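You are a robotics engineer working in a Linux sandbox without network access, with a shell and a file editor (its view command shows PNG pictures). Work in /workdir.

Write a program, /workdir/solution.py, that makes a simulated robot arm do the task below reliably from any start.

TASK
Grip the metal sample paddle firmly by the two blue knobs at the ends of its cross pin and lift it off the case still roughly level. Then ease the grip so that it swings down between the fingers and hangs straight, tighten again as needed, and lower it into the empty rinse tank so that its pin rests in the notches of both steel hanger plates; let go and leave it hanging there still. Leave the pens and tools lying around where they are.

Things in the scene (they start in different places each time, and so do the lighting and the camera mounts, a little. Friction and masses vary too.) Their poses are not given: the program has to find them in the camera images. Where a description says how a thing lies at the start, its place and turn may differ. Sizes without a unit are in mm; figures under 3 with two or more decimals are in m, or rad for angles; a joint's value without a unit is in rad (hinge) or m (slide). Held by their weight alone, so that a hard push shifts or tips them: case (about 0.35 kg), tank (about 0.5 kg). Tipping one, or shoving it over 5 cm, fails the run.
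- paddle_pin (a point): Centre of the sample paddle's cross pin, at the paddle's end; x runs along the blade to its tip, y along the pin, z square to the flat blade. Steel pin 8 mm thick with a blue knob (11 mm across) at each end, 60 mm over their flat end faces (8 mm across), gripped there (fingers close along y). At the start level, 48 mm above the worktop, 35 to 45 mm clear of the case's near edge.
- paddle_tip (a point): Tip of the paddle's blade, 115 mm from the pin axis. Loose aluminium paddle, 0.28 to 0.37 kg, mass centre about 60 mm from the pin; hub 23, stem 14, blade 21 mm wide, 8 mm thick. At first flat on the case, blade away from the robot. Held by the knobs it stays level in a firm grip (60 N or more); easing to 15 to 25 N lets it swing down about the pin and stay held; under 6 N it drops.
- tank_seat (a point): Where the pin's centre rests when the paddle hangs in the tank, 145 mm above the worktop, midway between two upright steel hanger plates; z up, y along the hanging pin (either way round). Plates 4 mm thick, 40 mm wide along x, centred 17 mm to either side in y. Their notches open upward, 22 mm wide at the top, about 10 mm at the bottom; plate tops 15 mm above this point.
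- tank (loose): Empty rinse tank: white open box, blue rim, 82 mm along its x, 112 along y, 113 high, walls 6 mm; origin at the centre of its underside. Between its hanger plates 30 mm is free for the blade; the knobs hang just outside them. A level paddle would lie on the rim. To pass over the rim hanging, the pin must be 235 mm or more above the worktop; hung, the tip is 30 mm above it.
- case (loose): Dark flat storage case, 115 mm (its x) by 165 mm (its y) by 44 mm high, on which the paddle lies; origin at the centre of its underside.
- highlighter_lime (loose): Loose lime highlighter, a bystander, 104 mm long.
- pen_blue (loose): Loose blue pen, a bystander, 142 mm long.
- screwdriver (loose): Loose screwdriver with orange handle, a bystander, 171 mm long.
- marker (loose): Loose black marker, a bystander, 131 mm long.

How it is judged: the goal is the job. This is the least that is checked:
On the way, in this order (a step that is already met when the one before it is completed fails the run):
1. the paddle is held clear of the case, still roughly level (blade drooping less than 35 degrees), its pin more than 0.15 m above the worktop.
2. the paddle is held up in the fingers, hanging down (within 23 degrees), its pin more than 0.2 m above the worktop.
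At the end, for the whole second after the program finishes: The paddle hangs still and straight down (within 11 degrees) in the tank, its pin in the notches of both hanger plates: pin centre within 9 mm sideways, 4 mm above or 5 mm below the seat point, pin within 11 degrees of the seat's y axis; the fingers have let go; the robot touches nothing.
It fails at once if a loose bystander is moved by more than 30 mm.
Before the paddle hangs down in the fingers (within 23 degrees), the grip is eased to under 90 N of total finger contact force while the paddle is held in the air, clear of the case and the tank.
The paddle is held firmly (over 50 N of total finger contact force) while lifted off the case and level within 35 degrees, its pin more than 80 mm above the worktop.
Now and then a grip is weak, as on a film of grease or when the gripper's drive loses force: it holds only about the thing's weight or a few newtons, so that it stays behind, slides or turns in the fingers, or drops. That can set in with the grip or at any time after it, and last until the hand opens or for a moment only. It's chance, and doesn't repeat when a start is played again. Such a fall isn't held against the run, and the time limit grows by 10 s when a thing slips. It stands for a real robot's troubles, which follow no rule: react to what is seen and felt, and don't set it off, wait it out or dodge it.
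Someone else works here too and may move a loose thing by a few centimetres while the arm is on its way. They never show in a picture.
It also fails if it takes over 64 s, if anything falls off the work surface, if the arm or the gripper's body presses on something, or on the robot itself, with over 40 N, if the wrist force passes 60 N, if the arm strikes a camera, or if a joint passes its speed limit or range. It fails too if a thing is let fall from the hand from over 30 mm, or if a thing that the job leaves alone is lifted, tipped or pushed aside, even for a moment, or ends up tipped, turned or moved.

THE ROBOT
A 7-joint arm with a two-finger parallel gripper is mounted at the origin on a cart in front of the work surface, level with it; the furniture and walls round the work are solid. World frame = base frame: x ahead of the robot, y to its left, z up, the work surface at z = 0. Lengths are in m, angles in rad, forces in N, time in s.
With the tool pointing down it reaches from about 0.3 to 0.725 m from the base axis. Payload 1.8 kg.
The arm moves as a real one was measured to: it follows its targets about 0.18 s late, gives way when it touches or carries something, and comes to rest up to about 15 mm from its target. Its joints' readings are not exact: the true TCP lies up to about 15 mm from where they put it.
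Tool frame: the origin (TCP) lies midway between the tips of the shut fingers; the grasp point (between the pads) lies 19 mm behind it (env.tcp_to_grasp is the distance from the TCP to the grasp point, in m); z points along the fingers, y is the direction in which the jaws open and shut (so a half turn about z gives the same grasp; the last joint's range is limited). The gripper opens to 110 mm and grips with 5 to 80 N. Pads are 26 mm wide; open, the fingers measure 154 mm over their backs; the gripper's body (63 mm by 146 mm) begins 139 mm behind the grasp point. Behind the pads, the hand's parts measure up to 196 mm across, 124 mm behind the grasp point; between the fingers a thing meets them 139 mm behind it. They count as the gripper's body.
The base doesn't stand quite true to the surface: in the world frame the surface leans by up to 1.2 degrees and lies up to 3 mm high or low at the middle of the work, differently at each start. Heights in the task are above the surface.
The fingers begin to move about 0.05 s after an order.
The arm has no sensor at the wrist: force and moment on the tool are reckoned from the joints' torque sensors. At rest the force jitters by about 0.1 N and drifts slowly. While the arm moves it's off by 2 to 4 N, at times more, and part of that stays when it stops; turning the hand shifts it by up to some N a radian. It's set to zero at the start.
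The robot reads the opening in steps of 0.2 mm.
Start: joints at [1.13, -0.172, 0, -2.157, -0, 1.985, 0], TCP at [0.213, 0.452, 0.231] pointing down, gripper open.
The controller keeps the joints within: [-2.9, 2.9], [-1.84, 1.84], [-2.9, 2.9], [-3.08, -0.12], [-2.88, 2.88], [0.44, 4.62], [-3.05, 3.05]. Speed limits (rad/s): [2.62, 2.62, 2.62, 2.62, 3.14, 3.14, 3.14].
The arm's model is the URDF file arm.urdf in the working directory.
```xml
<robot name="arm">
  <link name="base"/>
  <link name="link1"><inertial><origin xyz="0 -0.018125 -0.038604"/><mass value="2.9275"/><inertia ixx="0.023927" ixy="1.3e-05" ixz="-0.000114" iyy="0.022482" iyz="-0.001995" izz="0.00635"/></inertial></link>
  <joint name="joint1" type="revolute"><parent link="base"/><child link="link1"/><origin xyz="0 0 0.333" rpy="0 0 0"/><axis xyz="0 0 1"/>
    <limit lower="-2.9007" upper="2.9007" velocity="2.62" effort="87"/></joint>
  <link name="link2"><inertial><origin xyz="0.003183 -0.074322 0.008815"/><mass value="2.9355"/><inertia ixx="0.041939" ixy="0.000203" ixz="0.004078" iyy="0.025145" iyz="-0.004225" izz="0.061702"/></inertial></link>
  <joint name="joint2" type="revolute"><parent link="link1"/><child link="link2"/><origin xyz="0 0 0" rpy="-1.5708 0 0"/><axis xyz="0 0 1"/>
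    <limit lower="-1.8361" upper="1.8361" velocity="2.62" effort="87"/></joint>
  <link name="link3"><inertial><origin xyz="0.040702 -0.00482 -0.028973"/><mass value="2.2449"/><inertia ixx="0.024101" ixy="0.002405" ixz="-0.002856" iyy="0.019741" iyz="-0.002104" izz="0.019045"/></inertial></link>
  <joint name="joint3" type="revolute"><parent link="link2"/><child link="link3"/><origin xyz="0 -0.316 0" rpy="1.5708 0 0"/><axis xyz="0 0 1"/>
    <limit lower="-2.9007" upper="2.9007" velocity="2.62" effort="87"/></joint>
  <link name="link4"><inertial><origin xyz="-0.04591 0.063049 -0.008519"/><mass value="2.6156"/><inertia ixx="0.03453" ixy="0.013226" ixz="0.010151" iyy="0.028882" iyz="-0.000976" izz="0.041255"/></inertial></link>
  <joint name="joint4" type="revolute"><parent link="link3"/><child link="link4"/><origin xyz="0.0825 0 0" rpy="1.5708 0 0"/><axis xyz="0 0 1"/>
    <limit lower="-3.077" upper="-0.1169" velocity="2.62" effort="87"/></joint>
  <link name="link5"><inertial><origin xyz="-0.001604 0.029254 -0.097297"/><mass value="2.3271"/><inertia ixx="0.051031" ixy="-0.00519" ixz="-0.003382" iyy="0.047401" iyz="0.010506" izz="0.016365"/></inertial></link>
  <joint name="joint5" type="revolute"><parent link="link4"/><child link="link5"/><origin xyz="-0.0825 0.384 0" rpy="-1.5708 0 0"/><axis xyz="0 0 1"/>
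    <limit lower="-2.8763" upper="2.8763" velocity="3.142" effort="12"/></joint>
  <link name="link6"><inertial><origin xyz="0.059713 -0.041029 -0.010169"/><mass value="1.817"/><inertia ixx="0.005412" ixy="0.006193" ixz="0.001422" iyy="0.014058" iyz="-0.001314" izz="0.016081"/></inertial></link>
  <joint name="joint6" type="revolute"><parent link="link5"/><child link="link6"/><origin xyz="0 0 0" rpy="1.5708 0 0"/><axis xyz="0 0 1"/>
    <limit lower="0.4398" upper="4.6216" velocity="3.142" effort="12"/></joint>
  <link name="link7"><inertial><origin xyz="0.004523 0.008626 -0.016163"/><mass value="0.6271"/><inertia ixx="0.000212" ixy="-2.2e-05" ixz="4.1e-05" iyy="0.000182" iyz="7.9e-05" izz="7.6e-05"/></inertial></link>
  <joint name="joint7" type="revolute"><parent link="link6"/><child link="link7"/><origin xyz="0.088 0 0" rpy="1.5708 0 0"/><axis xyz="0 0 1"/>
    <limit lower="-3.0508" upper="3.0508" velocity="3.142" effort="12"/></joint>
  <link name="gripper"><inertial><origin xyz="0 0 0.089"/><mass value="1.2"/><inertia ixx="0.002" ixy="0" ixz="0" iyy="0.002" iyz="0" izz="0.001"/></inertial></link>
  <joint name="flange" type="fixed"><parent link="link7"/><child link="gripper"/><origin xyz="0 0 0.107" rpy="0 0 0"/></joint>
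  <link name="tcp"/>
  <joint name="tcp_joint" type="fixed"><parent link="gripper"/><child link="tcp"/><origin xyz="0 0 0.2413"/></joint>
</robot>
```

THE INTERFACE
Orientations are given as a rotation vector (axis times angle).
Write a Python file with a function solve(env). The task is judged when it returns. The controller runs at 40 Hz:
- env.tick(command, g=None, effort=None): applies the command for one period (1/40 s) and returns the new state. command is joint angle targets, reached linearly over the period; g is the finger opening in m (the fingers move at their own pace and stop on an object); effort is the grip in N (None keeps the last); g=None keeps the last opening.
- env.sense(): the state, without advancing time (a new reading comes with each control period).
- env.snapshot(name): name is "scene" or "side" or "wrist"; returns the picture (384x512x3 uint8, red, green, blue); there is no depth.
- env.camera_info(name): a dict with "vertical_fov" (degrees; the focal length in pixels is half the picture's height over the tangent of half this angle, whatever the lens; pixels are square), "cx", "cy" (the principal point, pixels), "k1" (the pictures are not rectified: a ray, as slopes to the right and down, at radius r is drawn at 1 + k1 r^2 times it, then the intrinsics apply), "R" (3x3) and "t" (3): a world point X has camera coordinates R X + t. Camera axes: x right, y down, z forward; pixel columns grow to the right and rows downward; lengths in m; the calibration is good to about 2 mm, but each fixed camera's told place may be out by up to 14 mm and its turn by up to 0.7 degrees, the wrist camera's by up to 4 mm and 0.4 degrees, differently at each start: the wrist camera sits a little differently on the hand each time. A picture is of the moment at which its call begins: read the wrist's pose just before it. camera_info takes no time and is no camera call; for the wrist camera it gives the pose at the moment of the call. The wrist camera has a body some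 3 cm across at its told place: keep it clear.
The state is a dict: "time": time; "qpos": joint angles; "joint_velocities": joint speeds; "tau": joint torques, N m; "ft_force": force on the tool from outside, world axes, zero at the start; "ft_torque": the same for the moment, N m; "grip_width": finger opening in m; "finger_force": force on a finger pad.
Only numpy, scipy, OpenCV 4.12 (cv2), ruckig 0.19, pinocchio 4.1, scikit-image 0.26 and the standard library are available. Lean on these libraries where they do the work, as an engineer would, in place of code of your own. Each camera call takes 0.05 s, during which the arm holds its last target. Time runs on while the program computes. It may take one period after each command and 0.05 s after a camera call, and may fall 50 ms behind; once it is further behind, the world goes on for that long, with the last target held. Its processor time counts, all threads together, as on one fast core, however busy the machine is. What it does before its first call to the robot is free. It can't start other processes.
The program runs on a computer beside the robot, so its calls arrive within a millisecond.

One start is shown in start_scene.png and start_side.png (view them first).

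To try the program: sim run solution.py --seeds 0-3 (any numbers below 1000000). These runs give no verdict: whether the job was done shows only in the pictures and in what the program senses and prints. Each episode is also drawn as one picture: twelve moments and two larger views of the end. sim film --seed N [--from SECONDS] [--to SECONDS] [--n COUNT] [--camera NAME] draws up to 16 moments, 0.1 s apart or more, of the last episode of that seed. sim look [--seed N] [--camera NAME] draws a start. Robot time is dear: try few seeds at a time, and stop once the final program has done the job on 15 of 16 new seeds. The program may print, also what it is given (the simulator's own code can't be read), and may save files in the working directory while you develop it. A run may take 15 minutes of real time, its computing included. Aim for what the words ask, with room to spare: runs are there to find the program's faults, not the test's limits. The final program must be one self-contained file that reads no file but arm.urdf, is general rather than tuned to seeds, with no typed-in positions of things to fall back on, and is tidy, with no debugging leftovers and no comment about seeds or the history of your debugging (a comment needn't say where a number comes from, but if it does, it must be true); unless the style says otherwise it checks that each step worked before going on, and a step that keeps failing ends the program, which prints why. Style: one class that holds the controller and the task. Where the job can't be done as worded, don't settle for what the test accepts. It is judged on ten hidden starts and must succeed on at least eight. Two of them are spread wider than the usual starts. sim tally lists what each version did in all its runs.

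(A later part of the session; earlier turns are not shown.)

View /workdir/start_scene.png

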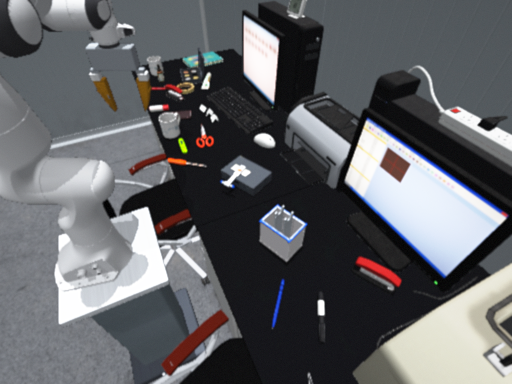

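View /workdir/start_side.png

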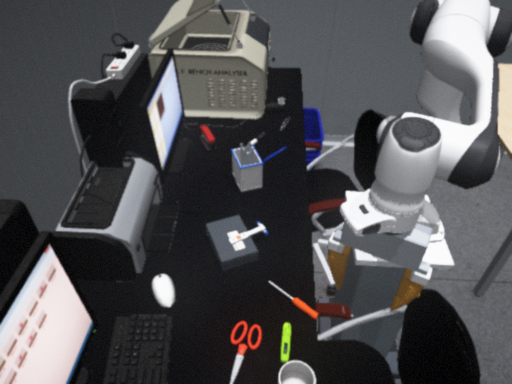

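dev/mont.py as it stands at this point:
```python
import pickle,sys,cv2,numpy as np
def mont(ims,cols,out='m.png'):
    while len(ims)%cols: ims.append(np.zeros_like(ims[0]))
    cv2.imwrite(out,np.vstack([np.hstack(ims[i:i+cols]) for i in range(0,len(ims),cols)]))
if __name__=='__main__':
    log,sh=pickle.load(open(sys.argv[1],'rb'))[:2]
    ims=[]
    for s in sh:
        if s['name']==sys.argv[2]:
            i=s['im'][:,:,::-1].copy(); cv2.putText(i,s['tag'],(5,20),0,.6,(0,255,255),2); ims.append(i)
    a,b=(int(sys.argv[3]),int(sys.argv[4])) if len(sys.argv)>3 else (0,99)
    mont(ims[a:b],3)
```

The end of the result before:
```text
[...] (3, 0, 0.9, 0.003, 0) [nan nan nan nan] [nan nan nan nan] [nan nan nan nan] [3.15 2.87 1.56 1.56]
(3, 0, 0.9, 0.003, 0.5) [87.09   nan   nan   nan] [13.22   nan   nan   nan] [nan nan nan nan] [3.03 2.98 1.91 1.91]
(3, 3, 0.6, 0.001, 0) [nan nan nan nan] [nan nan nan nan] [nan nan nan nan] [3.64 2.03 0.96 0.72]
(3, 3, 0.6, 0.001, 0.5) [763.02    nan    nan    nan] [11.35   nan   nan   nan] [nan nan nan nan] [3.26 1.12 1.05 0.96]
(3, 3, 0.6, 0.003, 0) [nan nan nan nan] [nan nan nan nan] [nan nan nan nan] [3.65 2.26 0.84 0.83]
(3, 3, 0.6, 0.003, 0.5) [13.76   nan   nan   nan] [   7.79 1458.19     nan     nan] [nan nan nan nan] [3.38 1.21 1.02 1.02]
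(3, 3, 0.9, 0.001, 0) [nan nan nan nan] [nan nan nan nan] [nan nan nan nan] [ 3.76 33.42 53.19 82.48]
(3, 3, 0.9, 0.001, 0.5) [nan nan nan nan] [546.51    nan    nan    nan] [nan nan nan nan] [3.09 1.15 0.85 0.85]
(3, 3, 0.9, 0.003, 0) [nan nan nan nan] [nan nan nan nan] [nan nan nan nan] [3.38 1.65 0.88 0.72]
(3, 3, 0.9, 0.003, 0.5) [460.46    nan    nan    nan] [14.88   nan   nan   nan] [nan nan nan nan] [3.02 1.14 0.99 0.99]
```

```bash
cd /workdir; cat > dev/v1.py <<'E'
import sys;sys.path.insert(0,'dev')
import pickle,numpy as np,cv2
from scipy.optimize import least_squares
from mont import mont
np.set_printoptions(precision=2,suppress=True,linewidth=160)
log,sh=pickle.load(open('data/p1.pkl','rb'))
W=[s for s in sh if s['name']=='wrist']
def KD(c):
    f=192/np.tan(np.radians(c['vertical_fov']/2));return np.array([[f,0,c['cx']],[0,f,c['cy']],[0,0,1]]),np.array([c['k1'],0,0,0])
def rays(c,uv):
    K,D=KD(c);n=cv2.undistortPoints(np.array(uv,float).reshape(-1,1,2),K,D).reshape(-1,2);d=np.c_[n,np.ones(len(n))]@c['R'];return -c['R'].T@c['t'],d
def proj(c,X):
    K,D=KD(c);return cv2.projectPoints(np.array(X,float).reshape(-1,3),cv2.Rodrigues(c['R'])[0],c['t'],K,D)[0].reshape(-1,2)
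obs=[]
for s in W:
    im=s['im'].astype(int);c=s['c'];b=im[...,2]-im[...,0];T=s['T']
    n,l,st,ce=cv2.connectedComponentsWithStats((b>70).astype(np.uint8))
    o,d=rays(c,ce);P=o+d*((.048-o[2])/d[:,2])[:,None]
    k=[i for i in range(1,n) if st[i,4]>8 and np.linalg.norm(P[i,:2]-[.47,.215])<.06]
    k.sort(key=lambda i:P[i,1])
    print(s['tag'],'cam in tool',T[:3,:3].T@(o-T[:3,3])*1e3,st[k,4],*(P[k]*1e3),np.linalg.norm(P[k[0]]-P[k[1]])*1e3 if len(k)==2 else '')
    if len(k)==2 and s['tag']!='start': obs.append((c,ce[k]))
    # rim
    v,u=np.nonzero(b>70);o,d=rays(c,np.c_[u,v]);P=o+d*((.113-o[2])/d[:,2])[:,None];k=np.linalg.norm(P[:,:2]-[.5,-.083],axis=1)<.1
    if k.sum()>300:
        d=d[k]
        def r(x):
            p=(o+d*((.113-o[2])/d[:,2])[:,None])[:,:2]-x[:2];cc,ss=np.cos(x[2]),np.sin(x[2]);return np.maximum(abs(p@[cc,ss])-x[3],abs(p@[-ss,cc])-x[4])
        f=least_squares(r,[.5,-.083,.15,.041,.056],loss='soft_l1',f_scale=.002);print('     rim',f.x*1e3,f.fun.std()*1e3,'cam z',o[2])
f=least_squares(lambda x:np.concatenate([(proj(c,x)-u).ravel() for c,u in obs]),[.47,.19,.048,.47,.24,.048]);print(f.x*1e3,np.linalg.norm(f.x[:3]-f.x[3:])*1e3);print(f.fun.reshape(-1,4))
E
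python3 dev/v1.py; python3 - <<'E'
import pickle,cv2,numpy as np,sys
sys.path.insert(0,'/workdir/dev')
from mont import mont
log,sh=pickle.load(open('/workdir/data/p1.pkl','rb'))
g=lambda t,n:[s for s in sh if s['tag']==t and s['name']==n][0]['im'][:,:,::-1]
def crop(im,u,v,r=64): return cv2.resize(im[v-r:v+r,u-r:u+r],None,fx=4,fy=4,interpolation=cv2.INTER_CUBIC)
mont([crop(g('p1','scene'),230,150),crop(g('p1','side'),240,220),crop(g('t1','scene'),265,180),crop(g('t1','side'),250,150),crop(g('g0','wrist'),250,250),crop(g('g0.06','wrist'),250,250)],3,'/workdir/m.png')
E
```

View /workdir/m.png

```text
start cam in tool [  74.55    7.32 -221.57] [34 44] [469.54 173.89  48.  ] [498.51 219.39  48.  ] 53.939096830585825
over cam in tool [  74.55    7.32 -221.58] [33 29] [462.92 178.97  48.  ] [490.89 225.52  48.  ] 54.30044944724724
     rim [504.95 -94.79 179.52  41.5   56.56] 1.1709194531085296 cam z 0.5411200107995301
p3 cam in tool [  74.55    7.33 -221.57] [39 49] [462.71 174.16  48.  ] [490.93 220.44  48.  ] 54.201088497477734
p2 cam in tool [  74.55    7.32 -221.58] [61 82] [462.07 173.9   48.  ] [490.02 220.75  48.  ] 54.5591993937458
p1 cam in tool [  74.55    7.32 -221.57] [ 85 115] [461.42 173.8   48.  ] [489.56 220.83  48.  ] 54.81001832801537
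up cam in tool [  74.54    7.33 -221.57] [24 36] [463.61 174.32  48.  ] [491.55 220.37  48.  ] 53.859631355367824
t3 cam in tool [  74.55    7.32 -221.57] [36 32] [460.69 178.11  48.  ] [489.02 224.76  48.  ] 54.5737213464437
     rim [502.76 -94.79 181.11  41.43  56.96] 1.1891857397020715 cam z 0.5211990058721777
t2 cam in tool [  74.54    7.33 -221.57] [48 39] [460.03 179.55  48.  ] [488.16 226.21  48.  ] 54.4797164305946
     rim [502.43 -94.36 185.31  41.77  56.68] 1.1460688465976798 cam z 0.46204813542700424
t1 cam in tool [  74.54    7.32 -221.56] [68 48] [459.1  180.85  48.  ] [487.41 227.74  48.  ] 54.77174899617644
     rim [502.03 -94.13 187.19  41.47  56.66] 1.256272036174957 cam z 0.4104441597358754
t1b cam in tool [  74.55    7.32 -221.57] [72 63] [459.72 177.97  48.  ] [487.92 224.46  48.  ] 54.374613802739646
     rim [502.64 -96.26 183.71  41.56  56.83] 1.2634219859703462 cam z 0.4099519417137523
g0.08 cam in tool [  74.55    7.32 -221.58] [36 29] [461.3  179.05  48.  ] [489.06 225.45  48.  ] 54.0710330629253
     rim [503.4  -94.84 180.05  41.58  56.53] 1.2671183002934105 cam z 0.5231288638669468
g0.06 cam in tool [  74.54    7.33 -221.58] [39 29] [461.22 178.69  48.  ] [489.08 225.45  48.  ] 54.43092559950335
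     rim [503.79 -94.76 183.16  41.75  56.73] 1.2325907854372153 cam z 0.5231288312119049
g0.03 cam in tool [  74.55    7.32 -221.57] [39 29] [461.22 178.69  48.  ] [489.08 225.45  48.  ] 54.4309173541493
     rim [503.65 -94.74 186.26  41.74  56.83] 1.2536387693847753 cam z 0.5231289198575287
g0 cam in tool [  74.55    7.32 -221.58] [40 29] [461.24 178.52  48.  ] [489.08 225.45  48.  ] 54.57034865661735
     rim [503.57 -94.82 185.33  41.69  56.88] 1.2733151731719314 cam z 0.5231287866994022
[462.59 175.37  53.89 490.25 221.26  54.06] 53.58062956603922
[[ 0.81  0.54  0.82  0.54]
 [-0.52  0.68 -0.76  0.7 ]
 [-0.45  0.66 -0.28  0.59]
 [-0.12  0.47  0.03  0.45]
 [-0.69  0.88 -0.88  0.75]
 [-0.36 -0.26 -0.3  -0.07]
 [ 0.13 -0.6   0.11 -0.55]
 [ 0.55 -1.12  0.59 -0.98]
 [-0.3  -1.25 -0.51 -1.3 ]
 [ 0.18 -0.27  0.06 -0.41]
 [-0.03 -0.32  0.06 -0.4 ]
 [-0.03 -0.32  0.06 -0.4 ]
 [-0.12 -0.32  0.06 -0.4 ]]
```

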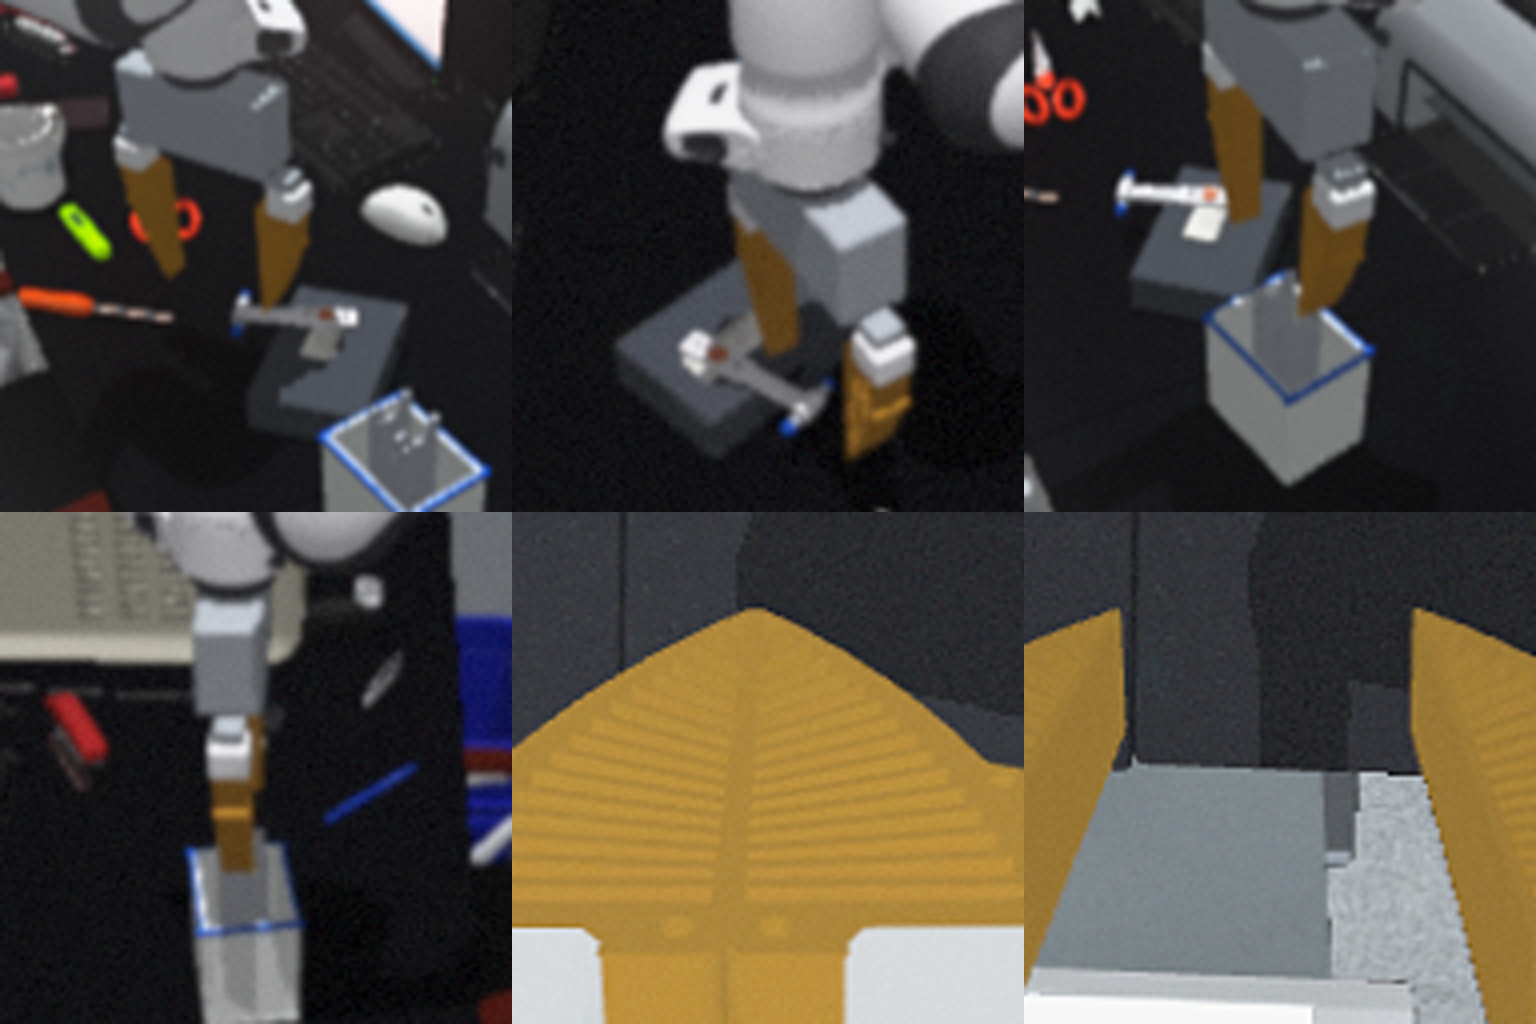

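```bash
cd /workdir; cat > dev/v0.py <<'E'
import itertools
import cv2
import numpy as np
import pinocchio as pin
from ruckig import InputParameter, Ruckig, Trajectory
from scipy.optimize import least_squares
from scipy.spatial.transform import Rotation
DT=1/40
KQ=np.array([30,24,38,20,26,20,8.]);KX=np.array([380]*3+[17.]*3);DQ=np.array([4,6,5,5,3,2,1.]);DX=np.array([39]*3+[2.2]*3);FC=np.array([.8,.85,.4,.95,.4,.36,.5])*.85
UP=np.array([0,0,1.])
class P:
    def __init__(s,env):
        cv2.setNumThreads(1)
        s.env=env; s.m=pin.buildModelFromUrdf('arm.urdf'); s.d=s.m.createData(); s.f=s.m.getFrameId('tcp'); s.fl=s.m.getFrameId('gripper')
        s.st=env.sense(); s.q=np.array(s.st['qpos']); p,R=s.fk(s.q); s.x=np.r_[p,np.arctan2(R[1,0],R[0,0]),0]
        s.hist=[(s.q,np.zeros(7))]*4; s.I=np.zeros(7); s.load=0; s.g=None; s.e=None
    def fk(s,q):
        pin.framesForwardKinematics(s.m,s.d,np.asarray(q)); T=s.d.oMf[s.f]; return T.translation-.0189*T.rotation[:,2],T.rotation.copy()
    def rot(s,x): return Rotation.from_euler('ZY',x[3:5]).as_matrix()*[1,-1,-1]
    def ik(s,x):
        R=s.rot(x); q=s.q.copy()
        for _ in range(3):
            p,r=s.fk(q); e=np.r_[x[:3]+.0189*R[:,2]-p-.0189*r[:,2],pin.log3(R@r.T)]
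            J=pin.computeFrameJacobian(s.m,s.d,q,s.f,pin.LOCAL_WORLD_ALIGNED); J[:,2]=0
            q+=J.T@np.linalg.solve(J@J.T+1e-6*np.eye(6),e)
        return q
    def tick(s,ki=3):
        q=s.ik(s.x); v=(q-s.q)/DT; a=(v-s.hist[-1][1])/DT; s.q=q; s.hist=s.hist[1:]+[(q,v)]
        J=pin.computeFrameJacobian(s.m,s.d,q,s.fl,pin.LOCAL_WORLD_ALIGNED);K=np.diag(KQ)+J.T@(KX[:,None]*J);D=np.diag(DQ)+J.T@(DX[:,None]*J)
        M=pin.crba(s.m,s.d,q);M=np.triu(M)+np.triu(M,1).T
        err=s.hist[0][0]-s.st['qpos']; s.I+=ki*DT*np.clip(err,-.004,.004)
        tau=D@(v+.5*(s.hist[1][1]-s.st['joint_velocities']))+M@a+FC*np.clip(v/.01+err/.0015,-1,1)+J[2]*s.load
        s.st=s.env.tick(q+err+s.I+np.linalg.solve(K,tau),s.g,s.e); s.env.note(x=s.x.copy(),ref=q,I=s.I.copy())
    def wait(s,t,**k):
        for _ in range(int(round(t/DT))): s.tick(**k)
    def move(s,x,v=.35,a=.8,**k):
        i=InputParameter(5); i.current_position=list(s.x); i.target_position=list(x); i.max_velocity=[v]*3+[1.2]*2; i.max_acceleration=[a]*3+[3]*2; i.max_jerk=[a*6]*3+[15]*2
        from ruckig import Synchronization
        i.synchronization=Synchronization.Phase
        tr=Trajectory(5); Ruckig(5).calculate(i,tr); t=0
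        while t<tr.duration:
            t+=DT; s.x=np.array(tr.at_time(min(t,tr.duration))[0]); s.tick(**k)
    def look(s,tag):
        c=s.env.camera_info('wrist'); s.hand=s.fk(s.env.sense()['qpos']); s.env.tag=tag; s.im=s.env.snapshot('wrist').astype(np.float32)
        f=192/np.tan(np.radians(c['vertical_fov']/2)); s.K=np.array([[f,0,c['cx']],[0,f,c['cy']],[0,0,1]]); s.D=np.array([c['k1'],0,0,0]); s.R=c['R']; s.o=-c['R'].T@c['t']
        s.blue=(s.im[...,2]-s.im[...,0]>70).astype(np.uint8)
        print(tag,'t %.2f'%s.st['time'],'err',(s.hand[0]-s.x[:3])*1e3,'F',s.st['ft_force'],'w %.4f'%s.st['grip_width'],'ff %.1f'%s.st['finger_force'])
    def onplane(s,uv,z):
        n=cv2.undistortPoints(np.array(uv,float).reshape(-1,1,2),s.K,s.D).reshape(-1,2);d=np.c_[n,np.ones(len(n))]@s.R;return s.o+d*((z-s.o[2])/d[:,2])[:,None]
    def knobs(s,z,near=None):
        n,l,st,ce=cv2.connectedComponentsWithStats(s.blue); k=[i for i in range(1,n) if 12<st[i,4]<250 and max(st[i,2:4])<22]; Pn=s.onplane(ce[k],z)
        pr=[(abs(np.linalg.norm(a-b)-.0535)+(0 if near is None else np.linalg.norm((a+b)/2-near)),a,b) for a,b in itertools.combinations(Pn,2)]
        _,a,b=min(pr,key=lambda p:p[0]); k=.0535/np.linalg.norm(a-b); y=(a-b)*np.sign((a-b)[1])
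        r=s.o+((a+b)/2-s.o)*k,np.arctan2(-y[0],y[1]); print('   pin',r[0]*1e3,np.degrees(r[1]),'in hand',s.hand[1].T@(r[0]-s.hand[0])*1e3); return r
    def tank(s,x=None):
        v,u=np.nonzero(s.blue); uv=np.c_[u,v]
        if x is None:
            n,l,st,ce=cv2.connectedComponentsWithStats(cv2.dilate(s.blue,np.ones((5,5)))); i=1+np.argmax(st[1:,4]); Pn=s.onplane(uv[l[v,u]==i],.113)
            (cx,cy),(w,h),an=cv2.minAreaRect(Pn[:,:2].astype(np.float32)); an=np.radians(an)+(np.pi/2 if w>h else 0); x=np.array([cx,cy,.113,(an+np.pi/2)%np.pi-np.pi/2])
        def r(x,uv):
            p=s.onplane(uv,x[2])[:,:2]-x[:2];cc,ss=np.cos(x[3]),np.sin(x[3]);return np.maximum(abs(p@[cc,ss])-.041,abs(p@[-ss,cc])-.056)
        for g in (.01,.005): 
            k=abs(r(x,uv))<g; f=least_squares(r,x,args=(uv[k],),loss='soft_l1',f_scale=.002); x=f.x
        print('   tank',x[:3]*1e3,np.degrees(x[3]),k.sum(),f.fun.std()*1e3); return x
    def run(s):
        s.g=.09; s.move([.44,0,.33,0,0]); s.wait(.4); s.look('over'); p,yaw=s.knobs(.048); tk=s.tank()
        s.move([*p[:2],p[2]+.07,yaw,0]); s.wait(.5); s.look('pre'); p,yaw=s.knobs(p[2],p)
        s.move([*p,yaw,0],.12); s.wait(.5); s.look('at'); s.knobs(p[2],p)
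        s.g=.04; s.e=80; s.wait(1.); s.look('grip'); s.knobs(p[2],p)
        s.load=3.2; s.move(s.x+[0,0,.03,0,0],.1,.4); s.wait(.3); s.look('lift1'); s.knobs(s.x[2],s.x[:3])
        s.move([*s.x[:2],.24,yaw,0],.2,.5); s.wait(.3); s.look('lift2'); s.knobs(s.x[2],s.x[:3])
        for e in (30,24,20,16,13):
            s.e=e
            for k in range(2): s.wait(.4); s.look('e%d'%e); s.knobs(s.x[2],s.x[:3])
        s.e=60; s.wait(.3); s.move([*s.x[:2],.30,yaw,0]); s.move([*tk[:2],.30,tk[3],0]); 
        for h in (.30,.285,.22,.175,.15):
            s.wait(.5); s.look('t%.3f'%h); p,yaw=s.knobs(s.hand[0][2],s.x[:3]); tk=s.tank(tk); ph=s.hand[1].T@(p-s.hand[0])
            x=np.r_[tk[:2],tk[2]+h-.113,tk[3],0]; x[:3]-=s.rot(x)@ph; s.move(x,.08)
        s.wait(.4); s.look('low'); s.knobs(s.hand[0][2],s.x[:3]); s.tank(tk)
        s.move(s.x-[0,0,.009,0,0],.02,ki=0); s.wait(.4,ki=0); s.look('seat'); s.knobs(s.hand[0][2],s.x[:3]); s.tank(tk)
        s.g=.09; s.load=0; s.wait(.6,ki=0); s.look('open'); p,_=s.knobs(s.hand[0][2],s.x[:3]); s.tank(tk)
        s.move(s.x+[0,0,.08,0,0]); 
        for k in range(4): s.wait(.3); s.look('end'); s.knobs(p[2],p); s.tank(tk)
def solve(env):
    np.set_printoptions(precision=1,suppress=True); P(env).run()
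E
cat > dev/rec.py <<'E'

# ---- development recorder ----
import pickle as _pk, time as _tm, traceback as _tb
class _Rec:
    def __init__(s,env): s.e=env; s.log=[]; s.shots=[]; s.tag=''; s.tcp_to_grasp=env.tcp_to_grasp
    def tick(s,c,g=None,effort=None):
        st=s.e.tick(c,g,effort); s.log.append(dict(st,cmd=np.array(c),g=g,eff=effort)); return st
    def note(s,**k): s.log[-1].update(k)
    def sense(s): return s.e.sense()
    def camera_info(s,n): return s.e.camera_info(n)
    def snapshot(s,n):
        st=s.e.sense(); c=s.e.camera_info(n); im=s.e.snapshot(n); s.shots.append(dict(tag='%s %.1f'%(s.tag,st['time']),name=n,c=c,st=st,im=im)); return im
_solve=solve
def solve(env):
    r=_Rec(env); fn='data/r_%d.pkl'%(_tm.time()*10%1e7)
    try: _solve(r)
    except Exception: print(_tb.format_exc())
    print('saved',fn); _pk.dump((r.log,r.shots),open(fn,'wb'))
E
cat dev/v0.py dev/rec.py > dev/run.py; sim run dev/run.py --seeds 1; python3 dev/mont.py $(ls -t data/r_*|head -1) wrist 0 15; mv m.png m2.png;  python3 dev/mont.py $(ls -t data/r_*|head -1) wrist 15 27
```

View /workdir/m2.png

View /workdir/m.png

```text
seed 1: ran (28.57 s)
  peaks (forces smoothed over 0.04 s; joint_speed as a share of its limit): {'wrist_N': 5.47, 'joint_speed': 0.38}
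  printed:
    over t 2.30 err [-1.1  0.2 -0.2] F [-4.4  1.1 -0.4] w 0.0900 ff 0.0
       pin [ 437.5 -229.9   53.3] -5.321845422054128 in hand [ -1.5 230.  276.6]
       tank [641.1 141.4 114.4] -4.190021784941106 629 1.1617226114382224
    pre t 4.12 err [-0.8  0.6  0.7] F [-3.4  3.2 -1.9] w 0.0900 ff 0.0
       pin [ 433.3 -228.9   48.6] -5.419609838022688 in hand [-3.5 -0.  75.5]
    at t 5.62 err [0.4 0.1 0.1] F [-3.3  2.   1.7] w 0.0900 ff 0.0
       pin [ 434.1 -228.3   51.8] -5.398961574255846 in hand [ 0.3 -0.6 -3.1]
    grip t 6.67 err [0.2 0.1 0. ] F [-3.4  3.1  1.3] w 0.0499 ff 80.2
       pin [ 427.2 -223.7   32. ] -8.44610911779451 in hand [-6.7 -4.6 16.6]
    lift1 t 7.78 err [-0.2  0.2 -0.1] F [-3.8  0.3 -1.9] w 0.0499 ff 80.6
       pin [ 426.8 -223.5   61.3] -8.986546331031754 in hand [-6.8 -4.7 17.2]
    lift2 t 9.50 err [-0.2 -0.  -0.3] F [-2.9 -0.4 -3.2] w 0.0499 ff 80.8
       pin [ 426.8 -223.6  222.3] -8.87520439684354 in hand [-6.8 -4.7 17.4]
    e30 t 9.95 err [-0.2 -0.  -0.1] F [-3.7  0.2 -2.9] w 0.0552 ff 30.5
       pin [ 430.6 -224.6  232.9] -8.098732579996037 in hand [-2.9 -4.1  6.9]
    e30 t 10.40 err [-0.1 -0.1 -0.1] F [-2.9 -0.2 -2.7] w 0.0552 ff 30.5
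       pin [ 430.6 -224.6  232.9] -8.190988006930816 in hand [-3.  -4.1  7. ]
    e24 t 10.85 err [-0.1 -0.1 -0.1] F [-2.6 -0.  -2.6] w 0.0556 ff 24.4
       pin [ 431.  -224.6  233.9] -8.123380696299012 in hand [-2.6 -4.2  5.9]
    e24 t 11.30 err [-0.1 -0.1 -0.1] F [-2.3 -0.1 -2.7] w 0.0556 ff 24.4
       pin [ 431.  -224.6  233.9] -8.051280310365783 in hand [-2.6 -4.2  6. ]
    e20 t 11.75 err [-0.1 -0.1 -0.1] F [-2.1 -0.1 -2.7] w 0.0560 ff 20.3
       pin [ 431.5 -224.8  235.2] -7.979433300344535 in hand [-2.  -4.   4.7]
    e20 t 12.20 err [-0.1 -0.1 -0.1] F [-2.2 -0.5 -2.9] w 0.0560 ff 20.3
       pin [ 431.5 -224.8  235.2] -7.997808700089708 in hand [-2.1 -4.   4.7]
    e16 t 12.65 err [-0.1 -0.1 -0.1] F [-2.6 -0.3 -2.1] w 0.0565 ff 16.2
       pin [ 431.6 -224.9  235.7] -8.009798538461006 in hand [-1.9 -4.   4.2]
    e16 t 13.10 err [-0.  -0.1 -0. ] F [-2.8 -0.5 -2. ] w 0.0565 ff 16.2
       pin [ 431.7 -224.9  235.7] -7.966849170113484 in hand [-1.9 -4.   4.3]
    e13 t 13.55 err [-0.  -0.1 -0. ] F [-2.7 -0.2 -1.9] w 0.0569 ff 13.1
       pin [ 431.8 -225.   235.6] -8.057634440987277 in hand [-1.9 -3.9  4.4]
    e13 t 14.00 err [-0.  -0.1  0. ] F [-2.6 -0.1 -2.1] w 0.0569 ff 13.1
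       pin [ 431.7 -225.   235.6] -8.076008662066792 in hand [-1.9 -3.9  4.5]
    t0.300 t 17.27 err [-0.8 -0.3  0.4] F [-5.   0.7 -2. ] w 0.0521 ff 60.3
       pin [635.5 145.9 287.6] -7.654213837854777 in hand [-5.1 -4.4 12.8]
       tank [641.2 140.4 113.3] -4.15013387514878 594 1.1938943664526074
    t0.285 t 18.27 err [-0.2 -0.3 -0.4] F [-3.5  1.5 -2.9] w 0.0521 ff 60.3
       pin [641.  140.1 300. ] -7.648004007742041 in hand [-5.1 -4.4 12.7]
       tank [640.2 140.4 109.9] -4.613381211169666 559 1.2268777931967454
    t0.220 t 19.32 err [ 0.6 -0.2  0.9] F [-2.7 -1.2 -3.7] w 0.0521 ff 60.3
       pin [640.8 140.2 282.8] -7.93021801809233 in hand [-5.1 -4.4 12.7]
       tank [640.8 140.4 111.9] -4.519120426305535 592 1.161819558970227
    t0.175 t 20.93 err [ 0.2 -0.1 -0.4] F [-2.9  0.  -2.9] w 0.0521 ff 60.3
       pin [641.  140.3 218.4] -8.00186540467683 in hand [-5.2 -4.4 12.9]
       tank [640.5 141.1 112.4] -4.28201651665242 646 1.4597585759971412
    t0.150 t 22.30 err [-0.1  0.1 -0. ] F [-3.1  1.3 -2.9] w 0.0521 ff 60.3
       pin [640.3 141.2 174.3] -7.6854482372740724 in hand [-5.3 -4.4 12.9]
       tank [640.5 141.3 115.4] -4.239301539242075 752 1.0363127059830075
    low t 23.30 err [0.1 0.1 0.3] F [-3.7  2.2 -2.2] w 0.0521 ff 60.3
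       pin [640.7 141.4 152.8] -7.48758385233182 in hand [-5.2 -4.4 12.8]
       tank [639.5 141.6 113.1] -4.194029323001949 1022 1.2695339623623503
    seat t 24.35 err [-0.7  0.   0.6] F [-3.2  1.  -3.1] w 0.0521 ff 60.3
       pin [639.8 141.3 144.1] -7.497301254251404 in hand [-5.2 -4.4 12.9]
       tank [639.6 141.6 113.2] -4.209604651952739 1160 1.314876622243109
    open t 25.00 err [0.1 0.2 0.6] F [-1.9  1.1 -0.2] w 0.0900 ff 0.0
       pin [639.7 140.3 145.1] -4.217532938056174 in hand [-6.1 -3.1 11.8]
       tank [639.9 141.9 114.1] -4.390859041458266 1226 1.3074989455619506
    end t 26.18 err [ 0.2  0.2 -0.3] F [-3.4  0.5 -1.2] w 0.0900 ff 0.0
       pin [641.  139.4 145.9] -3.834958063364418 in hand [-4.9 -2.3 90.2]
       tank [640.  141.  112.5] -4.2833434988946415 972 1.2906067395602656
    end t 26.52 err [ 0.2  0.2 -0.3] F [-3.2  0.4 -1.2] w 0.0900 ff 0.0
       pin [641.6 139.4 145.4] -4.303597808920266 in hand [-4.2 -2.3 90.6]
       tank [640.3 140.8 113.3] -4.068899239020394 905 1.224653698043503
    end t 26.88 err [ 0.2  0.2 -0.3] F [-3.1  0.1 -0.9] w 0.0900 ff 0.0
       pin [641.4 139.5 145.5] -4.426011613382875 in hand [-4.4 -2.4 90.6]
       tank [640.6 141.  114. ] -4.1974073413389394 839 1.1307509102203717
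    end t 27.23 err [ 0.1  0.2 -0.3] F [-3.  -0.1 -1.3] w 0.0900 ff 0.0
       pin [641.  139.5 144.9] -4.120203544739254 in hand [-4.8 -2.4 91.2]
       tank [640.6 141.  114. ] -4.340497577488282 829 1.1299979372906888
    saved data/r_2187190.pkl
seed 1 drawn, picture: /workdir/pics/film_3_1.png
1 run
```

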